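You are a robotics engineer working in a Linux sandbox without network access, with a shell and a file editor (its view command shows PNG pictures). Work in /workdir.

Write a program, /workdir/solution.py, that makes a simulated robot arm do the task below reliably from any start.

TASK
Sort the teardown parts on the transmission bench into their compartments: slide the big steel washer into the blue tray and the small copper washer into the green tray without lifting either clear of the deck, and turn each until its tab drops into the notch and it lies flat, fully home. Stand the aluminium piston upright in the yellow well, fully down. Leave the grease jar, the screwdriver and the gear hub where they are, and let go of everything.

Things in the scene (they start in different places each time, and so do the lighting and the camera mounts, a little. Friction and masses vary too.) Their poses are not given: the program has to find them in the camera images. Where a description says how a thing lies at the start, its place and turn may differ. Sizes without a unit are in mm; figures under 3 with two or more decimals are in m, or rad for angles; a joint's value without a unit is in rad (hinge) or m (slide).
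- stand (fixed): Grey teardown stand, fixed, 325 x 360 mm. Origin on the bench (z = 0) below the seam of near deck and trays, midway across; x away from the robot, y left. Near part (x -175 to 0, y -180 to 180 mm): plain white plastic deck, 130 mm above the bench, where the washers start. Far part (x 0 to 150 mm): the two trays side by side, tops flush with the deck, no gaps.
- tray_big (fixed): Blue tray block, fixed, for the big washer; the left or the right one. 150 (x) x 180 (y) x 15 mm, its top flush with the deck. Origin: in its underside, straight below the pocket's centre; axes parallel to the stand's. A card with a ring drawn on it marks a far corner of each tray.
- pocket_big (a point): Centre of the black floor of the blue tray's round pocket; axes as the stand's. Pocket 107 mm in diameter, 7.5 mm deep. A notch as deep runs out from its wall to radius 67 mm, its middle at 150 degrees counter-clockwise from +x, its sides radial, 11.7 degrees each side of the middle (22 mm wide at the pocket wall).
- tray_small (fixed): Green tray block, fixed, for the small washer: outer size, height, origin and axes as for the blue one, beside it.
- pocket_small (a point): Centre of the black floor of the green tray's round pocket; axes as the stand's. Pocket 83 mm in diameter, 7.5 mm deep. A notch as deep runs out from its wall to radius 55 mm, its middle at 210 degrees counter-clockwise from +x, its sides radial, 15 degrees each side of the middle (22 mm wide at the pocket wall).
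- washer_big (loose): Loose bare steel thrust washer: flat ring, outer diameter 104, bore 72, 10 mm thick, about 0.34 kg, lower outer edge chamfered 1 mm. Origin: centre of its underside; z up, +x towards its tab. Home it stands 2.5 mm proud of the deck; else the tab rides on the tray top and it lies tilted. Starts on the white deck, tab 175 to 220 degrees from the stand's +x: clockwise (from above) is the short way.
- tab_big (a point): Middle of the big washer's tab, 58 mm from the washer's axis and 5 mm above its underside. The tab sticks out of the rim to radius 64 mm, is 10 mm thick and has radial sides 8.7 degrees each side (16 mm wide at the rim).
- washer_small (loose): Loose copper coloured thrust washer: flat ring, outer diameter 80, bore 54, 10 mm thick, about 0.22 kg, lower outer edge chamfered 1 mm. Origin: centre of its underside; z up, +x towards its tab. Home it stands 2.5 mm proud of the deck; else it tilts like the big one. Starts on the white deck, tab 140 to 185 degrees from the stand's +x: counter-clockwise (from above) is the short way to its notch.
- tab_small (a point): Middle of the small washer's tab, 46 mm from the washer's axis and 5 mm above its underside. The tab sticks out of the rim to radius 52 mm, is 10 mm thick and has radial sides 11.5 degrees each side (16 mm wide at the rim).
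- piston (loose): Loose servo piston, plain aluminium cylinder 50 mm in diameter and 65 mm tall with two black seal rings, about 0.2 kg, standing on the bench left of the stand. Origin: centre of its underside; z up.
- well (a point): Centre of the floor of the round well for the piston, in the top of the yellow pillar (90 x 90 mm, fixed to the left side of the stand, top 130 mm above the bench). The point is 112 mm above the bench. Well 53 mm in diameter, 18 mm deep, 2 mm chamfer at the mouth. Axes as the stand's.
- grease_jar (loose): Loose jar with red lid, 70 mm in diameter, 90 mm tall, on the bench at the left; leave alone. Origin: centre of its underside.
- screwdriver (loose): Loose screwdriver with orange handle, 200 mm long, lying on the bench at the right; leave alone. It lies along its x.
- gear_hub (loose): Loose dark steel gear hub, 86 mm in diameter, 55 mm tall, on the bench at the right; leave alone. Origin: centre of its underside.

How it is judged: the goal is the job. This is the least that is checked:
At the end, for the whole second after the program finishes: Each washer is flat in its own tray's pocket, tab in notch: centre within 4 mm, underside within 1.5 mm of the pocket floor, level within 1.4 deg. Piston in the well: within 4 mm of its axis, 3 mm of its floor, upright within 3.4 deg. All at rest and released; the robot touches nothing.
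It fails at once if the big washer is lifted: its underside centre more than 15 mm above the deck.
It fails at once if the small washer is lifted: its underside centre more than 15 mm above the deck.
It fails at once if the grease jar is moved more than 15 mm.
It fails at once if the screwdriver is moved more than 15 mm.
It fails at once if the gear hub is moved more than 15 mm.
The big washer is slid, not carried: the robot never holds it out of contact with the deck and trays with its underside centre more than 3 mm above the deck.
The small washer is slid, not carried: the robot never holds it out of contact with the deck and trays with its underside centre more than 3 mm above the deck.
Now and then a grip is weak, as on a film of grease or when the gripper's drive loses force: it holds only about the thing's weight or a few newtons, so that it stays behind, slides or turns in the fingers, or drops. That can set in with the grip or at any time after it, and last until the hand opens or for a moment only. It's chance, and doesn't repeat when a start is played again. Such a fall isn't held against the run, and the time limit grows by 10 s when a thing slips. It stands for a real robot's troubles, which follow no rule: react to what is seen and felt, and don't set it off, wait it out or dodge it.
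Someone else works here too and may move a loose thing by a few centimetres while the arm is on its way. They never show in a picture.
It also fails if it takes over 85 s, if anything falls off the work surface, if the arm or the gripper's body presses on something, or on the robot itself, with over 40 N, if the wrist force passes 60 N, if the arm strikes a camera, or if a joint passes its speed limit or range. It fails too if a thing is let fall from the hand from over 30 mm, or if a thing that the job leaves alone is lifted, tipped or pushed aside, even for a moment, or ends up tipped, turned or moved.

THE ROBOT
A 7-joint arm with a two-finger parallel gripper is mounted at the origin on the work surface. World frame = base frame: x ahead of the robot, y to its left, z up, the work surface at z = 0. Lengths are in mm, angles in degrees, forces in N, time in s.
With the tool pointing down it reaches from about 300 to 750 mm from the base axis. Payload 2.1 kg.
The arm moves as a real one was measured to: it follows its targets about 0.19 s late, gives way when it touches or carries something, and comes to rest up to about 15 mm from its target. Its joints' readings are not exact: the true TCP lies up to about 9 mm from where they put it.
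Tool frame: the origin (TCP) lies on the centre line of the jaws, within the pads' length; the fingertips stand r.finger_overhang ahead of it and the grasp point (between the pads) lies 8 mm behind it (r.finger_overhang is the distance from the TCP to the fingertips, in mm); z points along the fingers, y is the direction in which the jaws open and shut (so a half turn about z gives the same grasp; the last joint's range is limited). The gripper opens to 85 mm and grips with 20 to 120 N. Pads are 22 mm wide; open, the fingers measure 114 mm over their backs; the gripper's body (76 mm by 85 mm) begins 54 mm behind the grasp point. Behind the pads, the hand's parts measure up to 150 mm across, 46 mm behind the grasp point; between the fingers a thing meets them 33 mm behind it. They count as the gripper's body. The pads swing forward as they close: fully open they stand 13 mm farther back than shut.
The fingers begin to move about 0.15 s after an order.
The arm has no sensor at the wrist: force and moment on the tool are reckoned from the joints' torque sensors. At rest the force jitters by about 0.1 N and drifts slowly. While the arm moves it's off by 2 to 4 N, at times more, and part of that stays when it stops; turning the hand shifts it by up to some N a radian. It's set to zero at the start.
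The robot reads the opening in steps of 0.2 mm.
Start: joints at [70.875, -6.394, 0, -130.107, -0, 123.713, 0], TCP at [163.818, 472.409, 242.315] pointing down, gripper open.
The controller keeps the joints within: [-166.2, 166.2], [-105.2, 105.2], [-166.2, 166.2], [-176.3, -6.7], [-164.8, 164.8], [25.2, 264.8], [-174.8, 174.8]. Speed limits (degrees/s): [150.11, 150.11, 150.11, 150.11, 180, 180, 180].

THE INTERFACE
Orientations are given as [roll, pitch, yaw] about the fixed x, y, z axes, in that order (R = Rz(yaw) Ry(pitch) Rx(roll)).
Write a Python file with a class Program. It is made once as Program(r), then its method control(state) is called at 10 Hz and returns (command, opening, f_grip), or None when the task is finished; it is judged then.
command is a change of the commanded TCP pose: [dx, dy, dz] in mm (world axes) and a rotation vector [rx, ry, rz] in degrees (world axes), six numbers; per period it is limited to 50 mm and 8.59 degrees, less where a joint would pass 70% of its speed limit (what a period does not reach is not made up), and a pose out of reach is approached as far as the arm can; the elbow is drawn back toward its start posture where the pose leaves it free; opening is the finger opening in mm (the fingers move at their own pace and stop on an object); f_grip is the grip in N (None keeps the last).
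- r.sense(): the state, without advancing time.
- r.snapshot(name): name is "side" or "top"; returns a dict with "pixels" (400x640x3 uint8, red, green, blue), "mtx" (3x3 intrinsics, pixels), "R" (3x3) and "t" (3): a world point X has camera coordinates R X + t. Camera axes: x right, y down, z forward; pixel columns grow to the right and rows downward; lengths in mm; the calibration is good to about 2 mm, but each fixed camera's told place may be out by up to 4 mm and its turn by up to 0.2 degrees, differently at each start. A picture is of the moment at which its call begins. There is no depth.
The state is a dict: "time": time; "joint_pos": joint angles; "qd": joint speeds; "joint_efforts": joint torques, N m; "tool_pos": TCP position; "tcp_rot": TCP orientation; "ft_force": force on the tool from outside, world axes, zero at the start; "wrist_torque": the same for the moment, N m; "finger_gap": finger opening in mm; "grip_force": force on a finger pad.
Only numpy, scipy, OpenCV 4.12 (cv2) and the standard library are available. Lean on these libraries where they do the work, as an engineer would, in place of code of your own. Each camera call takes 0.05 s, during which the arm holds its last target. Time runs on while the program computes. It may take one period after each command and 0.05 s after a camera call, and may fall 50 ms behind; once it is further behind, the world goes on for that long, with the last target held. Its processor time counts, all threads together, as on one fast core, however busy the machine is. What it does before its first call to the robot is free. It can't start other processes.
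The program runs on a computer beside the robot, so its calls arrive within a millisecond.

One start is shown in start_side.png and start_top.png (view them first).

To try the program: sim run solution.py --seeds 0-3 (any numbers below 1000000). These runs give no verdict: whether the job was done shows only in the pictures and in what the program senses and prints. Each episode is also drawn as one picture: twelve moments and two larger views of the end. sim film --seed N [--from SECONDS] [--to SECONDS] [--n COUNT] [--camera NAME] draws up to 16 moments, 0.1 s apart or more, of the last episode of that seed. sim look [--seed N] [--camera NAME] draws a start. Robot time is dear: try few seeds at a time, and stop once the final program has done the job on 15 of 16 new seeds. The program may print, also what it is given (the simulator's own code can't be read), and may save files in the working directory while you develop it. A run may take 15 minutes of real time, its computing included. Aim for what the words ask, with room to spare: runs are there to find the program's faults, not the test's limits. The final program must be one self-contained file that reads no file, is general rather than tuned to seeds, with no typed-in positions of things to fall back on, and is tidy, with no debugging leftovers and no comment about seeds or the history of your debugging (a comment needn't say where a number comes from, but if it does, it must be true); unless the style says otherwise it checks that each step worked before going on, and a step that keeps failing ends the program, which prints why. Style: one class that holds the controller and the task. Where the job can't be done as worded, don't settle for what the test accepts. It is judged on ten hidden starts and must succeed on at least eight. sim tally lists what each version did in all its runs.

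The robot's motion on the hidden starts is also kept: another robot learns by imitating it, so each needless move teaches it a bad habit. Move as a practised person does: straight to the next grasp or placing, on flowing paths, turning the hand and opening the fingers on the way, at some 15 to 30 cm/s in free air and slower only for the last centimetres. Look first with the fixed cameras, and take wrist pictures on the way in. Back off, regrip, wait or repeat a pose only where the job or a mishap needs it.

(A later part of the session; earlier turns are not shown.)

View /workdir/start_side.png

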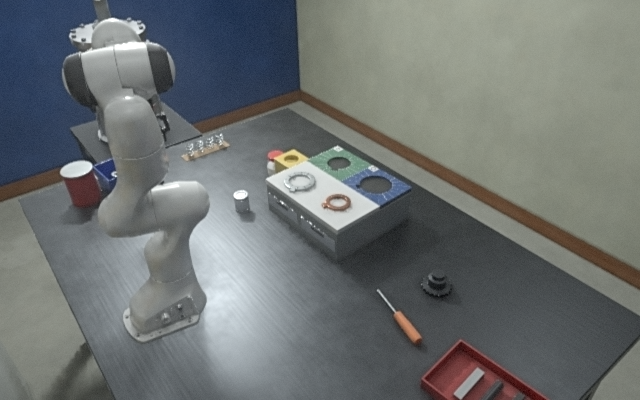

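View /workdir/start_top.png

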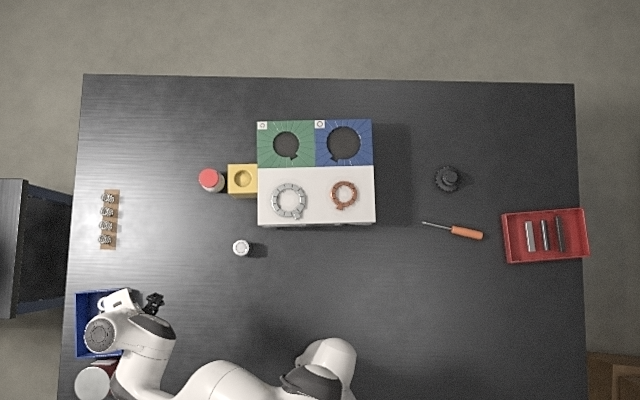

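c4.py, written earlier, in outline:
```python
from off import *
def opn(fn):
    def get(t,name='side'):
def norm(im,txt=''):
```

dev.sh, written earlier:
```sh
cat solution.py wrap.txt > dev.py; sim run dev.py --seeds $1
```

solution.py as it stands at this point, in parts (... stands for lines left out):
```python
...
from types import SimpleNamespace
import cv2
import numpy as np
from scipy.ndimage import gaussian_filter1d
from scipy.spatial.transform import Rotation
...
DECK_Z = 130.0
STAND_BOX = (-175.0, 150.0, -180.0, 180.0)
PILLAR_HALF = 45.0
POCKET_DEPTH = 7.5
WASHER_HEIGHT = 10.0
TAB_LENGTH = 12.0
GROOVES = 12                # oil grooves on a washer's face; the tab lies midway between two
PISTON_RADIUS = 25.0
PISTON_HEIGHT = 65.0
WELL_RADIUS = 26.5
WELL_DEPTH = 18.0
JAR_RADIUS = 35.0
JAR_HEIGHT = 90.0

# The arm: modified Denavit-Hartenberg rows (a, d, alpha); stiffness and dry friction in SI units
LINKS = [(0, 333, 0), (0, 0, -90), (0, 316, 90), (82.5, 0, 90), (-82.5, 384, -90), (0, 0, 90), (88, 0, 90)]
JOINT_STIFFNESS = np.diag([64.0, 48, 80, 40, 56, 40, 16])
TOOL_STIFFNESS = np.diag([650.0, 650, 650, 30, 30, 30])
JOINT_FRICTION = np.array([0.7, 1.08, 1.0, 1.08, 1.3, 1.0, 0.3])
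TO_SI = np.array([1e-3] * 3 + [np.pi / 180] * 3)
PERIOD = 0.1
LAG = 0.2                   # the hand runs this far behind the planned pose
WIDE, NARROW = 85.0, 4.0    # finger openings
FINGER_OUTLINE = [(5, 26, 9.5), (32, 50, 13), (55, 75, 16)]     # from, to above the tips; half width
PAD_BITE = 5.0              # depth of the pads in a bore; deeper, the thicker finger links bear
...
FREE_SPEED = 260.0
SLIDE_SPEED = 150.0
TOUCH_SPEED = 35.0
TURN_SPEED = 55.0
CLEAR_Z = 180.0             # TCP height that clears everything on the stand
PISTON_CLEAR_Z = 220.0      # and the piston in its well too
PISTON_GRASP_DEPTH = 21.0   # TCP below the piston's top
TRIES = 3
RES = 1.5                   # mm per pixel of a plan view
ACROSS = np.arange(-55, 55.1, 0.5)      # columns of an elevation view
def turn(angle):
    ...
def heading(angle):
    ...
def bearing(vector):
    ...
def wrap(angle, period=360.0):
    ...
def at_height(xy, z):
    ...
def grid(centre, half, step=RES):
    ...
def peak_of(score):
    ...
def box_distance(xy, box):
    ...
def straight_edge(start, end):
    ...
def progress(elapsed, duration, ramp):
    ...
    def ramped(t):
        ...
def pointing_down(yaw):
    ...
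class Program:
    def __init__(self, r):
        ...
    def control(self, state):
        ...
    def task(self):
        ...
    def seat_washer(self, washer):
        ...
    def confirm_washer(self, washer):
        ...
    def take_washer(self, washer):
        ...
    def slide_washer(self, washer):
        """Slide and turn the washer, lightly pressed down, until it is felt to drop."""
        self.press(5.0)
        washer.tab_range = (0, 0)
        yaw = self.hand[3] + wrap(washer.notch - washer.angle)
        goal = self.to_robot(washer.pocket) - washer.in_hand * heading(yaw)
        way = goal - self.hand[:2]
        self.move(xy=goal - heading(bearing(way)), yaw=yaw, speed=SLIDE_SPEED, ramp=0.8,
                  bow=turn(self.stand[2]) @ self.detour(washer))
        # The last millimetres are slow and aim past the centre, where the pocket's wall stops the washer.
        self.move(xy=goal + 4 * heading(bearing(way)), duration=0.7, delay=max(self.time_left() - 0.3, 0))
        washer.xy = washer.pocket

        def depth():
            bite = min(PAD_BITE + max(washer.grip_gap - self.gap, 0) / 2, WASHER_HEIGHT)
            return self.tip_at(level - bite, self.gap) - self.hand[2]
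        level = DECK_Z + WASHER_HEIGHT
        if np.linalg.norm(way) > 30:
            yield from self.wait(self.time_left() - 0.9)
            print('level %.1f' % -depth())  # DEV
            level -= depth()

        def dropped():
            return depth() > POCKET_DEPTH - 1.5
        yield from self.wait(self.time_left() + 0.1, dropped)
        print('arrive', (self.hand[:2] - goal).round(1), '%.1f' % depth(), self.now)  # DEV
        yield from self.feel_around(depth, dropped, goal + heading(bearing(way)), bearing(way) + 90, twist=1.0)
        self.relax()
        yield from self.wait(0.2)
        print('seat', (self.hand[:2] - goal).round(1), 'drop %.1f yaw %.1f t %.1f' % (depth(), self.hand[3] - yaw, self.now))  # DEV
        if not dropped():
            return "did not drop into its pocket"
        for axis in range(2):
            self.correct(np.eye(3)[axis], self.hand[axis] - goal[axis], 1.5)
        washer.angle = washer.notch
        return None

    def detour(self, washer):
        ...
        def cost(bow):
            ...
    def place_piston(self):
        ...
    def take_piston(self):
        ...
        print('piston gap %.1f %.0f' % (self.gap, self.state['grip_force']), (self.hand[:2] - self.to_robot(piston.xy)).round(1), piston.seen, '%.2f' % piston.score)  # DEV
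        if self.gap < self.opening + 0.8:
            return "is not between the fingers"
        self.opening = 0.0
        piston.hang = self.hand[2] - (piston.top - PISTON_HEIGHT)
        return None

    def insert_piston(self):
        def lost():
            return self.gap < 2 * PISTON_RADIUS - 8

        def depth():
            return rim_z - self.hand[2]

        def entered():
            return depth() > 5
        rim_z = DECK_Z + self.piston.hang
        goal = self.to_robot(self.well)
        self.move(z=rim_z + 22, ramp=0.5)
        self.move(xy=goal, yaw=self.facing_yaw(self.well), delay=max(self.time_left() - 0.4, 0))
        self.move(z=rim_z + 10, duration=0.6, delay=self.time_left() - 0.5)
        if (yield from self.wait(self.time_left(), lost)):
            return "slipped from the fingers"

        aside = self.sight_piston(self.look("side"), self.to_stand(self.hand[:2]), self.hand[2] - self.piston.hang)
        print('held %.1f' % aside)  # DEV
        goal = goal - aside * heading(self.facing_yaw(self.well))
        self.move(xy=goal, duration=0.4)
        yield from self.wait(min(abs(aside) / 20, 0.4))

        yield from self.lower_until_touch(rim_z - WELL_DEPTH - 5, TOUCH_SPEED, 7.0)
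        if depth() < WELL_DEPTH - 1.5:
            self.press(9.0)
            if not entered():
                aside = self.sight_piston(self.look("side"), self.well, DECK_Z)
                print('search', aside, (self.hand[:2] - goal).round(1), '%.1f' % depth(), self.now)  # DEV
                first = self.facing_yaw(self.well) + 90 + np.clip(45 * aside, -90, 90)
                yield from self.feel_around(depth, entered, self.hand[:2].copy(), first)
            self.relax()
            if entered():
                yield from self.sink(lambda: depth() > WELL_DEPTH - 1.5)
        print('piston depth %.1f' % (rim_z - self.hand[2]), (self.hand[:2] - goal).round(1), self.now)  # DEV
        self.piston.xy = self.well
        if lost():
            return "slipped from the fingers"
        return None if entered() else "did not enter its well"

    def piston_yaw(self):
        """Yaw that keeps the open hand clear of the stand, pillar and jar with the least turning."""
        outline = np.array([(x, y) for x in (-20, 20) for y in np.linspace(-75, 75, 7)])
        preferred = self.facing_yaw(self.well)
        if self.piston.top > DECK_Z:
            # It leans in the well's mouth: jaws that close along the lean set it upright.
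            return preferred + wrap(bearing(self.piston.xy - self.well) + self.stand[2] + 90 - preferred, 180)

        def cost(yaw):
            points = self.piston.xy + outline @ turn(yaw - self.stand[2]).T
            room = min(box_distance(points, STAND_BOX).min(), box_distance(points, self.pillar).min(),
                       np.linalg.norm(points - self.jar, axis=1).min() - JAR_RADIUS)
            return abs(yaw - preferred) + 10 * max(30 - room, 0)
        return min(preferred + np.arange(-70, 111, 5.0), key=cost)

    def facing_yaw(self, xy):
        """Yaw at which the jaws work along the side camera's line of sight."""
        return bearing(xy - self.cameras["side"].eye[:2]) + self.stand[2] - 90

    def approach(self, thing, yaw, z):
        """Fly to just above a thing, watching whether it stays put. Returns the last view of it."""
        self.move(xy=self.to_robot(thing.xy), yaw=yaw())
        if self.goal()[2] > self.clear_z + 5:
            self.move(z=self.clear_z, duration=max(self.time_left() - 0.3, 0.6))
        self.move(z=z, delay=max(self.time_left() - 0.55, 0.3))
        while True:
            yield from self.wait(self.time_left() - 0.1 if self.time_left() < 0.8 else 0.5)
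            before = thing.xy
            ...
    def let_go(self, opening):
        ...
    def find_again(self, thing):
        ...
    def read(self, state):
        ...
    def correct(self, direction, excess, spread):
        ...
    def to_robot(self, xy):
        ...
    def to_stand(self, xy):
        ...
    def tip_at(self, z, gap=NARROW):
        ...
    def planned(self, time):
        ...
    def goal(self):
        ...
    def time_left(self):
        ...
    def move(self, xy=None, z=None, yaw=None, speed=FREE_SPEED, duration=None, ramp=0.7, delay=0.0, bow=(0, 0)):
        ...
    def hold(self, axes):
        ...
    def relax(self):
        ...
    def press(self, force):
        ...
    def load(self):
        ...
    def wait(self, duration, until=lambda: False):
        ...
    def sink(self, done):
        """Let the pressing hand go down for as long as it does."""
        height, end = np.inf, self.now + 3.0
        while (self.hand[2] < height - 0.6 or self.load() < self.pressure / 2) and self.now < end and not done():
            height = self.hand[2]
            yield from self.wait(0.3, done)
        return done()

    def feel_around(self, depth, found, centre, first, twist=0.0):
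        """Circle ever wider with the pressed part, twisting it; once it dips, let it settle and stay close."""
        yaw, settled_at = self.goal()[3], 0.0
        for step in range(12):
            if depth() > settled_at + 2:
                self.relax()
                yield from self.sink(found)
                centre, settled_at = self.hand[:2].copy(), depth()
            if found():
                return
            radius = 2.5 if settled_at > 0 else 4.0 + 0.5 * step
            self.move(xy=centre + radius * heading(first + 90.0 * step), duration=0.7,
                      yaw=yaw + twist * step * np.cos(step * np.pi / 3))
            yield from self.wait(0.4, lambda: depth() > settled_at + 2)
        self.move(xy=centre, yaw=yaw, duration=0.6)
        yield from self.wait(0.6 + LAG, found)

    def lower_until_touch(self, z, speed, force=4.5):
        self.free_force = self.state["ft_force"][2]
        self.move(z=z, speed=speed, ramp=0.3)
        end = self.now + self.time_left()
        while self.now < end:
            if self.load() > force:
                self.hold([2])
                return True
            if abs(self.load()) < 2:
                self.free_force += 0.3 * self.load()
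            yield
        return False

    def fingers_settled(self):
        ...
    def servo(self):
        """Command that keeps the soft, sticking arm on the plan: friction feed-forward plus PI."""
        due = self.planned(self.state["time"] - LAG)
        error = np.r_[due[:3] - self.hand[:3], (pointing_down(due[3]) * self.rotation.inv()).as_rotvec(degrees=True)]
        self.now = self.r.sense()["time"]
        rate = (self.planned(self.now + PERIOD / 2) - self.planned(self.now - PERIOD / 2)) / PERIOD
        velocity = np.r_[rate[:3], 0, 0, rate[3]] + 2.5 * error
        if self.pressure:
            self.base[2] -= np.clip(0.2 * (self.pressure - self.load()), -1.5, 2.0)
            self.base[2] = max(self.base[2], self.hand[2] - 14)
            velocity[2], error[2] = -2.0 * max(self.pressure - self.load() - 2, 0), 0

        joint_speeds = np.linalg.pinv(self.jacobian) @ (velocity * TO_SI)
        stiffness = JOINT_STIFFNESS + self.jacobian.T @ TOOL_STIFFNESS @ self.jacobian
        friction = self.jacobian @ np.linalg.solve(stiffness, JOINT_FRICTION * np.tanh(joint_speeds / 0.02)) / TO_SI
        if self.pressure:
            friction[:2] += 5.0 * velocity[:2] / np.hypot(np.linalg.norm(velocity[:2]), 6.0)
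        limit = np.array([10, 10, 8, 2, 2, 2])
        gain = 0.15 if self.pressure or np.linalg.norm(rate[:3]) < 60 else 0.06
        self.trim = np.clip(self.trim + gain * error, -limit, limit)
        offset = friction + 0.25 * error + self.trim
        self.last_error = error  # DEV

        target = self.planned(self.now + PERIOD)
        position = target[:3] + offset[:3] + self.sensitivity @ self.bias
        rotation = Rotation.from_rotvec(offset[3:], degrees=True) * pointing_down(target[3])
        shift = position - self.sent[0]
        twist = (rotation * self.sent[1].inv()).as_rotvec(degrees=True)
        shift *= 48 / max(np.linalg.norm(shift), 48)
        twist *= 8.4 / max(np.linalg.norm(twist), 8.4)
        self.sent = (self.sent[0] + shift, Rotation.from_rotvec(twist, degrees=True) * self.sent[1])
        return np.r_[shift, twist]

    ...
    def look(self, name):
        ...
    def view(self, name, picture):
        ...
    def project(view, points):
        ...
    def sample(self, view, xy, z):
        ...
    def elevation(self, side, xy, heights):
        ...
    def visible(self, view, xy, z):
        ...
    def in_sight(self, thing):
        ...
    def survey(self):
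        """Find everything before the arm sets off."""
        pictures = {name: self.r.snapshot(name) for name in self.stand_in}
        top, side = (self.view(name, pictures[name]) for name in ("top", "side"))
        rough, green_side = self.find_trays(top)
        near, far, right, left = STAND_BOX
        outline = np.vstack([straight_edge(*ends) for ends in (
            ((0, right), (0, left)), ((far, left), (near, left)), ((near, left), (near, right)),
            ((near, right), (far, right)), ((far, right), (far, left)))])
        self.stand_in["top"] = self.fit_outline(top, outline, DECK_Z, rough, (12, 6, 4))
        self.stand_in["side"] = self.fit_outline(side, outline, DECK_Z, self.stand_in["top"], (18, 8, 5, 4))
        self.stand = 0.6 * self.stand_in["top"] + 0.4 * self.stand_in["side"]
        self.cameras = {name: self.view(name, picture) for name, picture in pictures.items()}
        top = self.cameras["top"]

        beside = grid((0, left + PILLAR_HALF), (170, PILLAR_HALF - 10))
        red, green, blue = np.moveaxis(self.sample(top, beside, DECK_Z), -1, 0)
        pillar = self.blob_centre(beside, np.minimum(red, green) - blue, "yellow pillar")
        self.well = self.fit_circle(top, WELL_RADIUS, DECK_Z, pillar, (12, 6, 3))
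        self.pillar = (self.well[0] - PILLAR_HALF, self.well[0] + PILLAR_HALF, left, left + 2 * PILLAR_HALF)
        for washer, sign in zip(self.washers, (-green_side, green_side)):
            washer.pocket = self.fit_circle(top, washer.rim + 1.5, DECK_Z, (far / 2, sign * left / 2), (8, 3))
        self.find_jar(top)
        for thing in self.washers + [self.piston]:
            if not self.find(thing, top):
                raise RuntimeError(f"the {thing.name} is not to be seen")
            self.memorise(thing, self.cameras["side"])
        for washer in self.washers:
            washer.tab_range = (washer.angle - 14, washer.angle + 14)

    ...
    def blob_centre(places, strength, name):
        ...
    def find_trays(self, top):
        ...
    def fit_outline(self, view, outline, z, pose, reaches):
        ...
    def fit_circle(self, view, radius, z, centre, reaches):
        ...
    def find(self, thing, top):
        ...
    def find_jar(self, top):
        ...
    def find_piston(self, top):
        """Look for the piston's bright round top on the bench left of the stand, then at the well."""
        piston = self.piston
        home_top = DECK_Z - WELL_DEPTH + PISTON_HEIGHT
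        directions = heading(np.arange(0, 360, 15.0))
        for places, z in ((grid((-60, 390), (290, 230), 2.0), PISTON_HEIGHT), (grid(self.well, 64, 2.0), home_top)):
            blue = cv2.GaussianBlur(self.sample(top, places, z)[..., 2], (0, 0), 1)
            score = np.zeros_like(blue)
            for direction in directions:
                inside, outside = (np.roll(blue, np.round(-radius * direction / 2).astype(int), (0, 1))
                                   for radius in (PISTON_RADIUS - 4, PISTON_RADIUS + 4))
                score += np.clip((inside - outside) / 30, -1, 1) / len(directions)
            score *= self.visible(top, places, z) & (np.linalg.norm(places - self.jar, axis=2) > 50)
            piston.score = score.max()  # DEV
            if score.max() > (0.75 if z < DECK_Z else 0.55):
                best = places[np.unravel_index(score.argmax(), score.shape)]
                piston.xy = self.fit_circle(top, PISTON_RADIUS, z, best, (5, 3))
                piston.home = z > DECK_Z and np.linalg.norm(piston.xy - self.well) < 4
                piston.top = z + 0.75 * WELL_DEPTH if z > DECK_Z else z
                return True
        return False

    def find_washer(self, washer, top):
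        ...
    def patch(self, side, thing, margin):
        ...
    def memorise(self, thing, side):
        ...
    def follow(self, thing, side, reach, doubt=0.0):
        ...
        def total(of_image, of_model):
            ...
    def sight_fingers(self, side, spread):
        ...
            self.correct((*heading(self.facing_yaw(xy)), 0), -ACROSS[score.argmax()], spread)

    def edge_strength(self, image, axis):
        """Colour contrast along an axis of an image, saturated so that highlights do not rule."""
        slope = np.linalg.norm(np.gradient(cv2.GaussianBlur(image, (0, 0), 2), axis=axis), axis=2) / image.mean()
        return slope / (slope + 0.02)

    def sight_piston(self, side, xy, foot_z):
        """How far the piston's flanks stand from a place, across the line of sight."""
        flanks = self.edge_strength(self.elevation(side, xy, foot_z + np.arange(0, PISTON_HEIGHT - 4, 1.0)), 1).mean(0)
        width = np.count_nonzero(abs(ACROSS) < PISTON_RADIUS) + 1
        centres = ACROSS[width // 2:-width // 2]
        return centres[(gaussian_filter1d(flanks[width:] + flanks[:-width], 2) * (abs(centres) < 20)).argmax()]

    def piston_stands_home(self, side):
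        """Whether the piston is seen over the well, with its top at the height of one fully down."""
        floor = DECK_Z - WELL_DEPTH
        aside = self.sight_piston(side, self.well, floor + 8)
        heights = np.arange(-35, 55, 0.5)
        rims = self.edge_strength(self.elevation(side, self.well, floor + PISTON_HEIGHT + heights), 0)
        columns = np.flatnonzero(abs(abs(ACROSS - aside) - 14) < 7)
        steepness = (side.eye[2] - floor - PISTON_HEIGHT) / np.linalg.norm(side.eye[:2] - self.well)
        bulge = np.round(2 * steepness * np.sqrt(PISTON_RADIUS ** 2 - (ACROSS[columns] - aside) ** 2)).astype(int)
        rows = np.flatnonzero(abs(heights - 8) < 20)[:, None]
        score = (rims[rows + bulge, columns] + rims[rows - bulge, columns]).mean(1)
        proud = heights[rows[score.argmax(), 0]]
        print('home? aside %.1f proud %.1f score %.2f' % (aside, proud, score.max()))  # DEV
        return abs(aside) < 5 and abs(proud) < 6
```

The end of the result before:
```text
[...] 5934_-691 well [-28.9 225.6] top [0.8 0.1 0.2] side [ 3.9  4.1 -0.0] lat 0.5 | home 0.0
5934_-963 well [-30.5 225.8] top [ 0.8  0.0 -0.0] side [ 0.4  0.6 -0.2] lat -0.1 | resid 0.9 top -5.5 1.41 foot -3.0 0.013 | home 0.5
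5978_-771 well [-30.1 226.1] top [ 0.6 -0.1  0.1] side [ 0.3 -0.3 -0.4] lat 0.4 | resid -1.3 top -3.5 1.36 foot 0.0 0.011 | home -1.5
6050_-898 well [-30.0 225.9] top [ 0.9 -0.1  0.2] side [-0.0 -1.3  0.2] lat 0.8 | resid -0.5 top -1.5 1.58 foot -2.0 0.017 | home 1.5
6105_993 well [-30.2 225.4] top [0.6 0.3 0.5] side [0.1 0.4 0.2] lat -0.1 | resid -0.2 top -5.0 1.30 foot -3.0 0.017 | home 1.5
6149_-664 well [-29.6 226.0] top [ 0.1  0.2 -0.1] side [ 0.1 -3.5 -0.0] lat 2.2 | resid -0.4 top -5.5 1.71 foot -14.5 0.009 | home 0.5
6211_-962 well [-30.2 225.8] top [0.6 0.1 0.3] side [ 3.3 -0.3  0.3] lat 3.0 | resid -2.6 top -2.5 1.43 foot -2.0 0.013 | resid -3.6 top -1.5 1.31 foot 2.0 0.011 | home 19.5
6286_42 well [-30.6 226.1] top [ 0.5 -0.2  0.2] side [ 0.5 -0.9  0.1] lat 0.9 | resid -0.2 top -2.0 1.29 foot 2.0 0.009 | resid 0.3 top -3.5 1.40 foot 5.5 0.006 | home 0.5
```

```bash
cd /workdir && cat > sv.py <<'E'
from c4 import *
T=[]
for fn in('6211_-962','6149_-664','5934_-691'):
    L,P,p,get=opn(fn);print(p.stand_in)
    g=S.grid((-10,45),(200,260),.8);im=norm(p.sample(p.cameras['side'],g,130.),fn)
    px=lambda x,y:(int(round((y-g[0,0,1])/.8)),int(round((x-g[0,0,0])/.8)))
    cv2.rectangle(im,px(-175,-180),px(150,180),(255,0,0));cv2.line(im,px(0,-180),px(0,180),(255,0,0));cv2.rectangle(im,px(-75,180),px(15,270),(255,0,0));cv2.circle(im,px(*p.well),33,(255,0,0))
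    T.append(im)
cv2.imwrite('pics/a.png',np.hstack(T)[...,::-1])
E
python3 sv.py
```

View /workdir/pics/a.png

```text
{'top': array([619.4, -98.7,  -8.0]), 'side': array([623.9, -92.6,  -8.1])}
{'top': array([616.3, -66.0,   1.4]), 'side': array([613.0, -67.0,   1.6])}
{'top': array([596.3, -64.5,   4.9]), 'side': array([589.2, -76.2,   5.0])}
```

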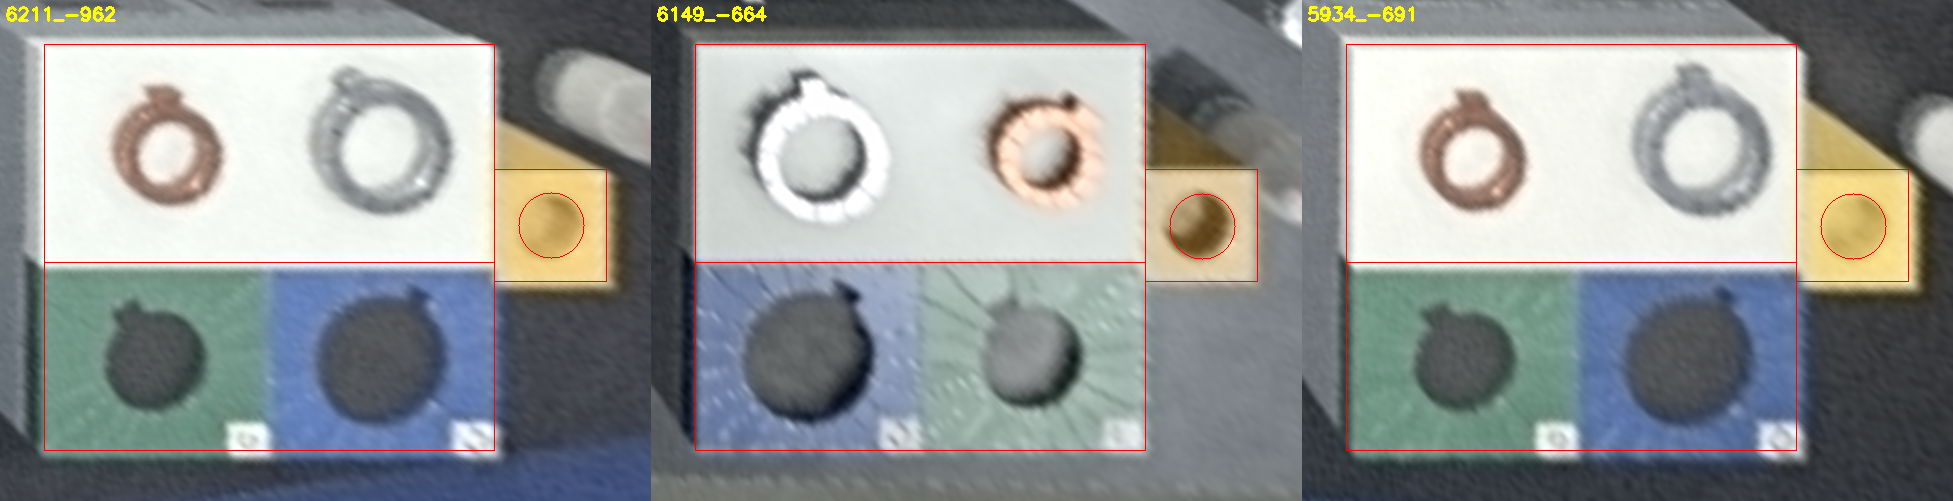

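```bash
cd /workdir && cat > sv2.py <<'E'
from c4 import *
E=S.straight_edge
def fit(p,view,outline,z,pose,reaches,dil):
    pose=np.array(pose,float)
    for reach in reaches:
        points,normals=outline[:,:2]@S.turn(pose[2]).T,outline[:,2:]@S.turn(pose[2]).T
        steps=np.arange(-reach-1.5,reach+1.6,.5)
        pr=p.sample(view,pose[:2]+points[:,None]+steps[:,None]*normals[:,None],z)
        c=np.linalg.norm(pr[:,6:]-pr[:,:-6],axis=2);found=steps[3:-3][cv2.GaussianBlur(c,(7,1),1.5).argmax(1)]
        terms=np.column_stack([normals,np.radians(points[:,0]*normals[:,1]-points[:,1]*normals[:,0]),dil*np.ones(len(points))]);w=np.ones(len(points))
        for _ in range(8):
            ch=np.linalg.lstsq(terms*w[:,None],found*w,rcond=1e-6)[0];w=1/np.hypot(1,found-terms@ch)
        pose+=ch[:3]
    return pose,found-terms@ch,ch[3]
parts=[E((0,-180),(0,180)),E((150,0),(0,0)),E((150,-180),(150,180)),E((150,180),(15,180)),E((-75,180),(-175,180)),E((15,270),(-75,270)),E((15,180),(15,270))]
for fn in sorted(glob.glob('runs/*.pkl')):
    fn=fn[5:-4];L,P,p,get=opn(fn);v=p.cameras['side']
    pose,res,d=fit(p,v,np.vstack(parts[:5]),130.,(0,0,0),(10,6,4),0)
    k=np.cumsum([len(q) for q in parts[:5]])[:-1]
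    pp=[np.median(fit(p,v,q,130.,pose,(6,),0)[0][:2]-pose[:2])*2 for q in parts[5:]]
    hh=S.heading(p.facing_yaw(p.well)-p.stand[2]);dw=pose[:2]+S.turn(pose[2])@p.well-p.well
    print(fn,'shift',pose,'res',np.array([np.median(r) for r in np.split(res,k)]),'spread',np.array([np.std(r) for r in np.split(res,k)]),'pillar',np.array(pp),'lat at well %.1f'%(dw@hh),'side-top',p.stand_in['side']-p.stand_in['top'],fit(p,v,np.vstack(parts[:5]),130.,(0,0,0),(10,6,4),1)[::2])
E
python3 sv2.py
```

```text
5548_602 shift [0.8 0.3 0.1] res [ 0.0 -1.4  0.0  0.5  0.1] spread [1.3 2.1 1.9 2.0 1.2] pillar [  0.6 -24.0] lat at well 0.2 side-top [  1.1 -14.0  -0.1] (array([0.7, 0.0, 0.0]), np.float64(0.09099346818336464))
5621_-600 shift [ 1.1  3.2 -0.1] res [-0.5  0.4  0.5 -0.1 -0.1] spread [0.4 2.3 1.0 1.7 1.4] pillar [1.9 0.1] lat at well 0.0 side-top [0.1 6.5 0.2] (array([ 0.5,  2.6, -0.1]), np.float64(0.6342085683289177))
5687_-729 shift [ 2.2  2.9 -0.2] res [-0.7 -0.4  0.5  1.6 -0.4] spread [1.1 2.3 1.0 1.7 1.6] pillar [ 2.4 -2.1] lat at well 1.0 side-top [2.8 4.0 0.4] (array([ 1.4,  2.0, -0.1]), np.float64(0.7453304230058216))
5776_462 shift [ 1.1  2.4 -0.0] res [-0.4 -2.2  0.5  0.8  0.7] spread [0.4 2.6 0.9 1.9 1.6] pillar [-0.4  0.1] lat at well 0.0 side-top [-1.2  1.6  0.3] (array([ 0.5,  1.9, -0.0]), np.float64(0.5546089840946369))
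5792_-1093 shift [ 1.3  2.3 -0.0] res [-0.9  0.1  1.5  1.1 -0.9] spread [0.7 2.4 1.5 2.2 2.1] pillar [-0.5  1.8] lat at well -0.1 side-top [4.6 5.9 0.0] (array([ 0.8,  1.8, -0.0]), np.float64(0.5345391645973724))
5909_-1437 shift [ 1.1  2.5 -0.0] res [ 0.0 -0.5 -0.0  0.5  0.4] spread [0.6 2.2 0.9 1.8 1.9] pillar [ 1.0 -1.4] lat at well -0.1 side-top [-6.8 -3.7  0.2] (array([ 0.5,  1.7, -0.0]), np.float64(0.5370543396434588))
5920_521 shift [ 1.1  1.7 -0.1] res [-0.4 -1.8  1.1  1.7 -0.2] spread [0.6 2.4 1.5 1.9 1.3] pillar [ 2.1 -3.0] lat at well 0.5 side-top [-2.4  5.4  0.2] (array([ 0.8,  1.3, -0.1]), np.float64(0.3011641142375465))
5934_-691 shift [ 5.5  5.9 -0.1] res [-0.0  0.4  0.5  0.4 -1.7] spread [0.6 1.8 1.5 1.9 2.0] pillar [1.4 1.6] lat at well 0.9 side-top [ -7.1 -11.6   0.1] (array([ 3.9,  4.1, -0.0]), np.float64(1.7993132039279276))
5934_-963 shift [ 1.2  1.8 -0.2] res [-0.3 -0.3  0.1  1.1 -0.3] spread [1.0 1.7 1.2 1.7 1.6] pillar [ 1.8 -0.5] lat at well 0.3 side-top [-10.9   3.1   0.2] (array([ 0.7,  1.6, -0.3]), np.float64(0.47083948790538155))
5978_-771 shift [ 2.1  2.7 -0.2] res [-1.0 -0.7  1.0  1.3 -0.6] spread [1.4 2.3 1.1 1.6 1.1] pillar [-0.2 -1.4] lat at well 1.0 side-top [-0.4  7.6  0.2] (array([ 1.4,  2.1, -0.2]), np.float64(0.7226912645947227))
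6050_-898 shift [ 0.9  0.8 -0.0] res [-0.5 -0.8  1.0  0.7  0.0] spread [0.8 2.8 1.8 2.0 1.0] pillar [ 0.4 -0.3] lat at well 0.2 side-top [-0.5 -4.1  0.0] (array([ 0.7,  0.6, -0.0]), np.float64(0.2385750822540105))
6105_993 shift [ 1.3  3.1 -0.0] res [-0.5 -3.3  1.0  0.7  0.7] spread [0.6 1.9 1.1 2.0 1.5] pillar [ 1.1 -1.5] lat at well -0.3 side-top [-7.6  3.2  0.4] (array([ 0.7,  2.0, -0.0]), np.float64(0.5829629636801718))
6149_-664 shift [ 0.4 -0.1  0.0] res [-1.0 -1.0  1.5 -0.9  1.1] spread [1.5 2.9 1.7 2.0 1.2] pillar [-1.5  3.7] lat at well 0.3 side-top [-3.3 -1.1  0.2] (array([ 0.4, -0.2,  0.1]), np.float64(0.044638716580122556))
6211_-962 shift [5.0 2.1 0.1] res [-0.5 -0.6  1.0  0.9 -0.6] spread [0.4 2.3 0.9 1.5 1.9] pillar [ 1.7 -1.5] lat at well 3.2 side-top [ 4.5  6.1 -0.0] (array([4.0, 0.4, 0.1]), np.float64(0.868190013408382))
6286_42 shift [1.0 1.4 0.0] res [-0.0 -2.9  0.0  0.1  0.1] spread [1.0 2.0 1.2 1.8 1.6] pillar [ 0.5 -1.2] lat at well 0.1 side-top [-8.0 -0.8  0.1] (array([ 0.7,  1.1, -0.0]), np.float64(0.36435121339739196))
```

```bash
cd /workdir && python3 - <<'E'
s=open('solution.py').read()
def rep(a,b):
    global s
    assert s.count(a)==1,a
    s=s.replace(a,b)
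def between(a,b,new):
    global s
    i=s.index(a);j=s.index(b,i) if b else len(s);s=s[:i]+new+s[j:]
between("    def insert_piston","    def piston_yaw",'''    def insert_piston(self):
        """Carry the piston to the well. Let go on the rim it would tip over, so it is held until it is in."""
        piston = self.piston

        def lost():
            return self.gap < 2 * PISTON_RADIUS - 8
        self.move(z=DECK_Z + piston.hang + 28, ramp=0.5)
        self.move(xy=self.to_robot(self.well), yaw=self.facing_yaw(self.well), delay=max(self.time_left() - 0.4, 0))
        self.move(z=DECK_Z + piston.hang + 10, duration=0.6, delay=self.time_left() - 0.5)
        for tries_left in reversed(range(TRIES)):
            if (yield from self.wait(self.time_left(), lost)):
                return "slipped from the fingers"
            yield from self.aim_piston()
            entered = yield from self.lower_piston()
            if lost():
                return "slipped from the fingers"
            # Fingers that slide down a piston stuck on the rim feel the same as a piston going in.
            if entered and (not tries_left or self.sight_piston(self.look("side"), self.well, WELL_Z)[1] < 11):
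                piston.xy = self.well
                return None
            print("The piston did not enter its well.")
            self.press(None)
            self.move(z=self.hand[2] + 10, duration=0.6)
        raise RuntimeError(f"the piston did not enter its well, after {TRIES} tries")

    def aim_piston(self):
        """See how the piston sits in the fingers and bring it over the well's mouth."""
        piston = self.piston
        aside, above = self.sight_piston(self.look("side"), self.to_stand(self.hand[:2]), self.hand[2] - piston.hang)
        print('held %.1f %.1f' % (aside, above))  # DEV
        slip = above if abs(above) > 5 else 0.0
        piston.hang -= slip
        self.move(xy=self.to_robot(self.well) - aside * heading(self.facing_yaw(self.well)),
                  z=DECK_Z + piston.hang + 10, duration=0.4)
        yield from self.wait(min(np.hypot(aside, slip) / 15, 0.6))

    def lower_piston(self):
        """Lower the piston to the well's floor, feeling for the mouth if it meets the rim."""
        def depth():
            return DECK_Z + self.piston.hang - self.hand[2]

        def entered():
            return depth() > 7

        def bottomed():
            return depth() > WELL_DEPTH - 1.5
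        goal = self.goal()[:2]  # DEV
        yield from self.lower_until_touch(WELL_Z + self.piston.hang - 5, TOUCH_SPEED, 7.0)
        if not bottomed():
            self.press(8.0)
            if not entered():
                aside, _ = self.sight_piston(self.look("side"), self.well, DECK_Z)
                print('search', aside, (self.hand[:2] - goal).round(1), '%.1f' % depth(), self.now)  # DEV
                first = self.facing_yaw(self.well) + 90 + np.clip(45 * aside, -90, 90)
                yield from self.feel_around(depth, entered, first, level=depth(), dip=0.5, shove=18.0)
            self.relax()
            if entered():
                self.press(10.0)
                yield from self.sink(bottomed)
        print('piston depth %.1f' % depth(), (self.hand[:2] - goal).round(1), self.now)  # DEV
        return entered()

''')
between("    def feel_around","    def lower_until_touch",'''    def feel_around(self, depth, found, first, level, dip, shove, twist=0.0):
        """Circle ever wider with the pressed part, twisting it. Where it dips, ease off and push it down."""
        centre, yaw, pressure = self.hand[:2].copy(), self.goal()[3], self.pressure
        radius = 4.0
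        for step in range(12):
            if depth() > level + dip and not found():
                print('dip %.1f' % depth(), self.now)  # DEV
                first = bearing(self.hand[:2] - centre) - 90.0 * step
                self.relax()
                self.press(shove)
                yield from self.sink(found)
                self.press(pressure)
                centre, level, radius = self.hand[:2].copy(), depth(), 3.0
            if found():
                return
            centre += 0.3 * (self.hand[:2] - centre)
            self.move(xy=centre + radius * heading(first + 90.0 * step), duration=0.7,
                      yaw=yaw + twist * step * np.cos(step * np.pi / 3))
            radius += 0.5
            yield from self.wait(0.4, lambda: depth() > level + dip)
        self.move(xy=centre, yaw=yaw, duration=0.6)
        yield from self.wait(0.6 + LAG, found)

''')
rep("yield from self.feel_around(depth, dropped, goal + heading(bearing(way)), bearing(way) + 90, twist=1.0)","yield from self.feel_around(depth, dropped, bearing(way) + 90, level=0.0, dip=1.2, shove=10.0, twist=1.0)")
between("    def sight_piston",None,'''    def sight_piston(self, side, xy, foot_z):
        """How far the piston stands from a place: across the line of sight, and above it."""
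        flanks = self.edge_strength(self.elevation(side, xy, foot_z + np.arange(8, PISTON_HEIGHT - 4, 1.0)), 1).mean(0)
        width = np.count_nonzero(abs(ACROSS) < PISTON_RADIUS) + 1
        centres = ACROSS[width // 2:-width // 2]
        aside = centres[(gaussian_filter1d(flanks[width:] + flanks[:-width], 2) * (abs(centres) < 20)).argmax()]

        # The top's near and far edge, on both sides of the fingers; they show about 3 mm low.
        heights, top_z = np.arange(-50, 50, 0.5), foot_z + PISTON_HEIGHT - 3
        rims = self.edge_strength(self.elevation(side, xy, top_z + heights), 0)
        columns = np.flatnonzero(abs(abs(ACROSS - aside) - 18) < 5)
        steepness = (side.eye[2] - top_z) / np.linalg.norm(side.eye[:2] - xy)
        bulge = np.round(2 * steepness * np.sqrt(PISTON_RADIUS ** 2 - (ACROSS[columns] - aside) ** 2)).astype(int)
        rows = np.flatnonzero(abs(heights) < 26)[:, None]
        score = (rims[rows + bulge, columns] + rims[rows - bulge, columns]).mean(1)
        self.top_score = score.max()  # DEV
        return aside, heights[rows[score.argmax(), 0]]

    def piston_stands_home(self, side):
        """Whether the piston is seen over the well, with its top at the height of one fully down."""
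        aside, proud = self.sight_piston(side, self.well, WELL_Z)
        print('home? aside %.1f proud %.1f' % (aside, proud), self.top_score)  # DEV
        return abs(aside) < 5 and abs(proud) < 7
''')
rep("WELL_DEPTH = 18.0\n","WELL_DEPTH = 18.0\nWELL_Z = DECK_Z - WELL_DEPTH\n")
rep("home_top = DECK_Z - WELL_DEPTH + PISTON_HEIGHT","home_top = WELL_Z + PISTON_HEIGHT")
rep("self.base[2] = max(self.base[2], self.hand[2] - 14)","self.base[2] = max(self.base[2], self.hand[2] - self.pressure - 9)")
between("        friction = self.jacobian @","        limit = np.array",'''        give = self.jacobian @ np.linalg.inv(stiffness)
        friction = give @ (JOINT_FRICTION * np.tanh(joint_speeds / 0.02)) / TO_SI
        if self.pressure:
            # Add the pressed part's own friction, and keep the push straight down.
            friction[:2] += 5.0 * velocity[:2] / np.hypot(np.linalg.norm(velocity[:2]), 6.0)
            friction[:2] -= self.pressure * (give @ self.jacobian[2] / TO_SI)[:2]
''')
between("        outline = np.vstack([straight_edge","        self.stand = 0.6",'''        corners = [(near, left), (near, right), (far, right), (far, left)]
        sides = [straight_edge(corners[i - 1], corners[i]) for i in range(4)]
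        seam, split = straight_edge((0, right), (0, left)), straight_edge((far, 0), (0, 0))
        outline = np.vstack(sides + [seam])
        self.stand_in["top"] = self.fit_outline(top, outline, DECK_Z, rough, (12, 6, 4))
        rough = self.fit_outline(side, outline, DECK_Z, self.stand_in["top"], (18, 8))
        # The deck's top can merge with the two sides that face the side camera, so those are left out.
        self.stand_in["side"] = self.fit_outline(side, np.vstack([sides[0], sides[3], seam, split]), DECK_Z, rough, (10, 6, 4))
''')
open('solution.py','w').write(s)
E
cat > ps3.py <<'E'
from c4 import *
for fn in sorted(glob.glob('runs/*.pkl')):
    fn=fn[5:-4];L,P,p,get=opn(fn);Ts=np.array([l['time'] for l in L]);print(fn,p.stand_in['side']-p.stand_in['top'],end=' ')
    idx=[i for i,l in enumerate(L) if 'insert_pi' in l['tag'] or 't_pi/feel' in l['tag']]
    for name,st,c in P[2:-2]:
        i=abs(Ts-st['time']).argmin()
        if name=='side' and i in idx and st['finger_gap']>45:
            l=L[i];p.bias[:]=0;p.bias[7:]=l['tool_pos']-l['hand'][:3];p.read(st);v=p.view('side',c);xy=p.to_stand(p.hand[:2])
            print('|',*[np.array(p.sight_piston(v,xy,p.hand[2]-44+d)) for d in(0,18,-18)],end='')
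    print('| home',np.array(p.sight_piston(p.view('side',P[-1][2]),p.well,112)),'%.2f'%p.top_score,'empty',np.array(p.sight_piston(p.cameras['side'],p.well,112)),'%.2f'%p.top_score)
E
python3 ps3.py
```

```text
5548_602 [  1.8 -13.9  -0.1] | [-3.0 -0.5] [ -3.5 -18.5] [-3.0 17.5]| home [-1.0  0.0] 1.35 empty [  1.5 -25.5] 1.67
5621_-600 [0.8 8.6 0.1] | [-3.0  0.5] [ -3.0 -17.5] [-3.5 19.0]| home [-1.0 -0.5] 1.33 empty [  0.5 -24.0] 1.31
5687_-729 [4.3 5.5 0.2] | [-3.5 -1.5] [ -4.0 -19.5] [-3.0 16.5]| home [-1.5 -1.0] 1.40 empty [ -2.5 -23.5] 1.38
5776_462 [-0.4  2.9  0.3] | [-3.5 -1.0] [ -3.5 -19.0] [-1.5 17.5]| home [-2.0  4.0] 1.12 empty [  0.5 -25.0] 1.29
5792_-1093 [5.7 6.8 0.1] | home [  2.0 -23.5] 1.61 empty [  0.0 -24.5] 1.60
5909_-1437 [-6.0 -2.5  0.2] | [-2.0 -2.5] [ -2.0 -20.5] [-1.5 16.0]| home [-1.0  1.0] 1.54 empty [  1.0 -24.0] 1.40
5920_521 [-1.7  6.4  0.1] | [ 7.5 -1.0] [  7.5 -19.0] [ 7.5 17.0]| home [-0.5  0.5] 1.56 empty [  0.5 -25.5] 1.49
5934_-691 [-3.6 -7.4  0.1] | home [ -0.5 -23.5] 1.47 empty [  0.0 -23.5] 1.47
5934_-963 [-10.2   4.2   0.1] | [-2.5 -2.5] [ -3.0 -20.5] [-2.5 15.5]| home [0.5 3.0] 1.32 empty [ -1.5 -24.0] 1.54
5978_-771 [1.3 9.1 0.1] | [-2.5 -1.0] [15.0 12.0] [-2.5 17.0]| home [-2.0  0.0] 1.64 empty [ -2.0 -22.0] 1.26
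6050_-898 [ 0.3 -4.0  0.0] | [-4.5  1.0] [ -4.5 -17.0] [-4.0 19.0]| home [ 1.0 -0.5] 1.56 empty [  2.0 -23.5] 1.65
6105_993 [-6.8  4.8  0.5] | [-2.5 -2.5] [ -3.0 -20.5] [-3.5 15.5]| home [ 2.0 -0.5] 1.35 empty [  0.5 -24.5] 1.43
6149_-664 [-2.8 -2.0  0.2] | [-16.5  -8.5] [-16.5  -6.5] [-1.5 16.0]| home [0.0 1.0] 1.68 empty [  1.0 -25.5] 1.43
6211_-962 [8.5 5.7 0.0] | [-3.5  3.0] [ -3.0 -15.5] [-4.0 17.0]| [-4.5  0.5] [ -3.0 -15.5] [-5.0 18.0]| home [18.0 -0.5] 1.32 empty [ -1.0 -24.0] 1.29
6286_42 [-7.1 -0.3  0.2] | [-1.0  0.0] [ -1.0 -18.0] [-1.0 18.5]| [-1.0 -0.5] [ -0.5 -18.5] [-1.5 17.5]| home [0.5 0.0] 1.52 empty [  0.0 -25.0] 1.47
```

```bash
cd /workdir && cat > ps4.py <<'E'
from c4 import *
from scipy.ndimage import gaussian_filter1d as G
A=S.ACROSS;D=[]
for fn in sorted(glob.glob('runs/*.pkl')):
    fn=fn[5:-4];L,P,p,get=opn(fn);Ts=np.array([l['time'] for l in L])
    idx=[i for i,l in enumerate(L) if 'insert_pi' in l['tag'] or 't_pi/feel' in l['tag']]
    for name,st,c in P[2:-2]:
        i=abs(Ts-st['time']).argmin()
        if name=='side' and i in idx and st['finger_gap']>45:
            l=L[i];p.bias[:]=0;p.bias[7:]=l['tool_pos']-l['hand'][:3];p.read(st);v=p.view('side',c);xy=p.to_stand(p.hand[:2])
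            D.append((fn,p.elevation(v,xy,p.hand[2]-44+np.arange(-10,70,1.))))
    if idx and fn!='6211_-962':D.append((fn+'h',p.elevation(p.view('side',P[-1][2]),p.well,112+np.arange(-10,70,1.))))
def f(im,lo,hi,mode,chroma=0):
    im=im[lo+10:hi+10];e=p.edge_strength(im,1)
    if chroma:
        c=(im-im.mean(2,keepdims=True));sl=np.linalg.norm(np.gradient(cv2.GaussianBlur(c,(0,0),2),axis=1),axis=2)/im.mean();e=e+chroma*sl/(sl+.01)
    fl=e.mean(0);w=100;c=A[50:-50];a,b=fl[w:],fl[:-w]
    s=G({'sum':a+b,'min':2*np.minimum(a,b),'mix':np.minimum(a,b)+(a+b)/2}[mode],2)*(abs(c)<20);k=s.argmax();return c[k],1-s[abs(c-c[k])>6].max()/s[k]
for a in[(0,61,'sum'),(0,61,'min'),(0,61,'mix'),(0,45,'mix'),(0,61,'mix',1),(0,61,'min',1),(0,50,'mix',2)]:
    r=np.array([f(im,*a) for fn,im in D]);print(a,'\n',r[:,0],'\n',(100*r[:,1]).round().astype(int))
E
python3 ps4.py
```

```text
(0, 61, 'sum') 
 [-3.0 -1.0 -3.0 -1.0 -3.5 -1.5 -3.5 -2.0 -2.0  0.0  7.5 -0.5 -2.5  0.5 -2.5 -2.0 -4.0  1.0 -2.5  1.5 -2.0  0.0 -3.5 -4.5 -1.0 -1.0  0.5] 
 [11 24 23 29 18 30 19 12 30 32 27 31 25 35  7 38 27 22 36 32  8 47 36 31 33 26 27]
(0, 61, 'min') 
 [-3.0  0.0 -2.5 -1.5 -3.5 -1.0 -3.0 -2.5 -1.5  1.0  7.5 -0.5 -2.0  1.5 -2.5 -2.0 -4.0  1.0 -3.0  2.0 -2.5 -0.5 -3.5 -4.5 -1.5 -1.0  1.0] 
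 [13 21 27 15 27 27 37  6 46 29 42 36 39 38 37 43 30 19 44 31  5 51 39 39 44 38 26]
(0, 61, 'mix') 
 [-3.0 -0.5 -3.0 -1.0 -3.5 -1.5 -3.0 -2.0 -1.5  0.5  7.5 -0.5 -2.5  1.0 -2.5 -2.0 -4.0  1.0 -3.0  2.0 -2.0 -0.5 -3.5 -4.5 -1.5 -1.0  1.0] 
 [12 22 25 25 23 29 31 12 38 30 35 34 34 39 22 41 29 21 40 31  6 49 39 38 38 35 26]
(0, 45, 'mix') 
 [-3.0  0.5 -3.5 -1.5 -3.5 -1.5 -2.5 -2.5 -2.0 -1.5  7.5 -0.5 -2.0  1.5 -3.0 -1.5 -4.0  1.0 -3.0  2.0 -2.5  0.0 -4.0 -5.0 -1.0 -1.0  1.0] 
 [14 20 33 14 22 27 19  8 31 26 36 26 20 29 20 42 35 21 33 18  9 49 34 28 36 27 25]
(0, 61, 'mix', 1) 
 [-3.0 -0.5 -3.0 -1.5 -4.0 -1.5 -3.0 -2.0 -2.0  0.0  7.5 -0.5 -2.5  1.0 -2.5 -2.0 -4.5  1.5 -3.0  1.5 -2.0 -0.5 -3.5 -4.5 -1.0 -1.0  0.5] 
 [ 3 17 28 25 31 33 14 18 29 31 26 35 31 32 20 33 26 25 33 26  1 46 40 32 35 30 25]
(0, 61, 'min', 1) 
 [-3.0  0.5 -3.0 -2.0 -4.0 -1.0 -3.0 -2.0 -2.5  1.0  7.5 -1.0 -2.0  1.0 -2.5 -2.0 -4.5  1.5 -3.0  1.5 -2.0 -1.0 -3.5 -4.5 -1.5 -0.5  0.5] 
 [13 16 28 23 30 33  5 23 29 30 26 35 30 29 25 35 26 26 34 28  4 46 41 32 38 31 25]
(0, 50, 'mix', 2) 
 [16.5  0.0 -3.5 -1.5 -4.0 -1.5 -3.0 -2.5 -2.0 -0.5  8.0 -0.5 -2.5  1.0 -2.5 -1.5 -4.5  1.5 -3.0  1.0 -2.0 -1.0 -3.5 -4.5 -1.0 -1.0  0.5] 
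 [ 3 17 34 24 32 33  9 17 30 30 19 28 27 30 13 26 33 26 33 19  6 35 35 28 31 27 25]
```

```bash
cd /workdir && python3 - <<'E'
s=open('solution.py').read()
s=s.replace("np.arange(8, PISTON_HEIGHT - 4, 1.0)), 1)","np.arange(0, PISTON_HEIGHT - 4, 1.0)), 1)")
s=s.replace('''        aside = centres[(gaussian_filter1d(flanks[width:] + flanks[:-width], 2) * (abs(centres) < 20)).argmax()]
''','''        both = flanks[width:] + flanks[:-width] - abs(flanks[width:] - flanks[:-width]) / 2
        aside = centres[(gaussian_filter1d(both, 2) * (1 - (centres / 32) ** 2)).argmax()]
''')
open('solution.py','w').write(s)
E
python3 ps3.py; bash dev.sh 11; bash dev.sh 15-17
```

```text
5548_602 [  1.8 -13.9  -0.1] | [-3.0 -0.5] [ -3.5 -18.5] [-3.0 17.5]| home [-0.5  0.0] 1.33 empty [  1.5 -25.5] 1.67
5621_-600 [0.8 8.6 0.1] | [-3.0  0.5] [ -3.0 -17.5] [-3.5 19.0]| home [-1.0 -0.5] 1.33 empty [  0.0 -24.5] 1.30
5687_-729 [4.3 5.5 0.2] | [-3.0 -1.5] [ -3.5 -19.5] [-3.0 16.5]| home [-1.0 -0.5] 1.39 empty [ -2.5 -23.5] 1.38
5776_462 [-0.4  2.9  0.3] | [-3.0  3.0] [ -3.0 -15.0] [-1.5 17.5]| home [-2.0  4.0] 1.12 empty [  0.0 -25.5] 1.29
5792_-1093 [5.7 6.8 0.1] | home [  2.0 -23.5] 1.61 empty [  0.0 -24.5] 1.60
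5909_-1437 [-6.0 -2.5  0.2] | [-1.5 -2.0] [ -2.0 -20.5] [-1.5 16.0]| home [0.5 1.0] 1.56 empty [  1.0 -24.0] 1.40
5920_521 [-1.7  6.4  0.1] | [ 7.0 -1.0] [  7.0 -14.5] [ 6.5 21.0]| home [-0.5  0.5] 1.56 empty [  0.5 -25.5] 1.49
5934_-691 [-3.6 -7.4  0.1] | home [ -0.5 -23.5] 1.47 empty [  0.0 -23.5] 1.47
5934_-963 [-10.2   4.2   0.1] | [-2.0 -2.5] [ -2.5 -20.5] [-2.0 15.5]| home [1.0 3.0] 1.32 empty [ -1.5 -24.0] 1.54
5978_-771 [1.3 9.1 0.1] | [-2.5 -1.0] [ -3.0 -17.5] [-2.0 17.0]| home [-2.0  0.0] 1.64 empty [ -1.0 -22.0] 1.28
6050_-898 [ 0.3 -4.0  0.0] | [-4.0  1.0] [ -4.0 -17.0] [-4.0 19.0]| home [ 1.0 -0.5] 1.56 empty [  2.0 -23.5] 1.65
6105_993 [-6.8  4.8  0.5] | [-2.5 -2.5] [ -2.5 -20.5] [-2.5 15.5]| home [ 2.0 -0.5] 1.35 empty [  1.0 -24.5] 1.45
6149_-664 [-2.8 -2.0  0.2] | [-2.0 -2.5] [ -2.0 -20.5] [-2.0 16.0]| home [-0.5  1.0] 1.68 empty [  1.0 -25.5] 1.43
6211_-962 [8.5 5.7 0.0] | [-3.5  3.0] [ -3.0 -15.5] [-4.5 18.5]| [-4.5  0.5] [ -3.5 -17.5] [-5.0 18.0]| home [ 1.0 -3.0] 1.18 empty [ -0.5 -23.5] 1.30
6286_42 [-7.1 -0.3  0.2] | [-1.0  0.0] [ -1.5 -18.0] [-1.0 18.5]| [-1.0 -0.5] [ -1.0 -18.5] [-1.0 17.5]| home [1.0 0.0] 1.49 empty [  1.5 -25.0] 1.52
seed 11: ran (27.95 s)
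  peaks (forces smoothed over 0.04 s; joint_speed as a share of its limit): {'wrist_N': 13.87, 'joint_speed': 0.41}
  printed:
    fingers -9.0 0.58 2.95
    fingers 0.5 0.61 4.0
    big washer offset [ 3.2 -8.6 -0.6] gap 57.8 e -1.1 score 0.85
    level 1.2
    arrive [2.6 0.3] 7.3 7.0
    seat [3.2 0.4] drop 8.0 yaw -0.1 t 7.2
    fingers 1.0 0.60 10.25
    small washer offset [ 0.5 -9.  -0.7] gap 38.1 e 1.8 score 0.87
    level 0.9
    arrive [ 3.8 -0.3] 7.4 12.95
    seat [ 4.3 -0.4] drop 8.2 yaw 0.1 t 13.2
    big washer seen [ 0.8 -0.2] 0.9 True 4.5
    small washer seen [1.4 0.3] -1.3 True 5.5
    piston gap 48.6 62 [0.5 0.9] True 0.90
    held -3.5 4.5
    search -1.5 [0.3 2.2] 0.8 23.3
    dip 3.1 25.05
    piston depth 18.4 [0.4 1.1] 25.35
    home? aside -2.5 proud 1.5 1.3258829
    Done: both washers and the piston are home.
    runs/6227_-964.pkl
seed 11 drawn, picture: /workdir/pics/film_34_11.png
1 run
seed 15: ran (25.05 s)
  peaks (forces smoothed over 0.04 s; joint_speed as a share of its limit): {'wrist_N': 11.86, 'joint_speed': 0.33}
  printed:
    fingers -8.0 0.69 2.7
    fingers 0.0 0.64 3.75
    big washer offset [ 3.3 -7.8 -0.7] gap 57.5 e -1.3 score 0.81
    level 1.6
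    arrive [1.3 0.1] 7.7 6.65
    seat [2.4 0.4] drop 8.1 yaw 0.1 t 6.8
    fingers 0.0 0.73 9.9
    small washer offset [ 1.9 -7.5 -0.7] gap 38.1 e -0.4 score 0.88
    level 1.2
    arrive [ 1.1 -0.8] 7.7 12.6
    seat [ 0.9 -0.7] drop 8.2 yaw -0.1 t 12.8
    big washer seen [ 0.3 -0.6] 0.5 True 5.1
    small washer seen [0.6 0.4] -0.6 True 5.9
    piston gap 48.6 62 [0.5 0.1] True 0.96
    held -2.5 2.5
    piston depth 18.6 [-0.2  1. ] 22.45
    home? aside -0.5 proud -1.5 1.3151507
    Done: both washers and the piston are home.
    runs/5761_-484.pkl
seed 16: ran (25.4 s, 0.05 s of it while the program computed)
  peaks (forces smoothed over 0.04 s; joint_speed as a share of its limit): {'wrist_N': 15.91, 'joint_speed': 0.43}; upsets: ['piston was moved 20 mm at 1.6 s']
  printed:
    fingers -5.0 0.68 2.75
    fingers -0.5 0.63 3.8
    big washer offset [ 2.8 -4.4 -0.7] gap 57.8 e 0.9 score 0.90
    level 1.4
    arrive [-1.2 -2.8] 8.0 7.1
    seat [ 0.4 -2.4] drop 8.1 yaw -0.1 t 7.3
    fingers 1.5 0.66 10.25
    small washer offset [ 0.6 -4.5 -0.8] gap 38.5 e 0.6 score 0.93
    level 0.8
    arrive [0.9 3.3] 7.2 13.75
    seat [1.6 3.2] drop 8.4 yaw 0.1 t 13.9
    MOVED piston [19.8 -2.9] 14.95 1.0000001
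    big washer seen [-0.6 -0. ] 0.4 True 4.1
    small washer seen [-0.4  2. ] 0.2 True 4.8
    piston gap 48.6 62 [0.9 0.6] True 0.84
    held -4.0 1.5
    piston depth 18.2 [0.  0.6] 22.8
    home? aside 0.5 proud 5.0 1.4825962
    Done: both washers and the piston are home.
    runs/5972_-729.pkl
seed 17: ran (24.65 s, 0.05 s of it while the program computed)
  peaks (forces smoothed over 0.04 s; joint_speed as a share of its limit): {'wrist_N': 16.17, 'joint_speed': 0.37}
  printed:
    fingers -10.0 0.65 2.75
    fingers -2.0 0.69 3.8
    big washer offset [  5.4 -10.5  -0.7] gap 57.5 e 1.4 score 0.89
    level 1.1
    arrive [ 1.9 -2.1] 7.2 6.6
    seat [ 2.6 -1.7] drop 8.0 yaw -0.1 t 6.8
    fingers 0.0 0.73 9.85
    small washer offset [  2.3 -11.1  -0.8] gap 37.9 e 1.9 score 0.92
    level 1.0
    arrive [ 2.5 -0.2] 7.8 12.45
    seat [ 2.8 -0.3] drop 7.9 yaw -0.0 t 12.7
    big washer seen [ 0.7 -0.3] 0.4 True 3.5
    small washer seen [ 0.7 -0.5] -0.3 True 2.7
    piston gap 48.6 62 [1.5 0. ] True 0.98
    held -3.0 -0.5
    piston depth 18.0 [-0.2  1.3] 22.05
    home? aside 0.0 proud 0.5 1.5201178
    Done: both washers and the piston are home.
    runs/6183_-484.pkl
seed 15 drawn, picture: /workdir/pics/film_37_15.png
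seed 16 drawn, picture: /workdir/pics/film_37_16.png
seed 17 drawn, picture: /workdir/pics/film_37_17.png
3 run
```

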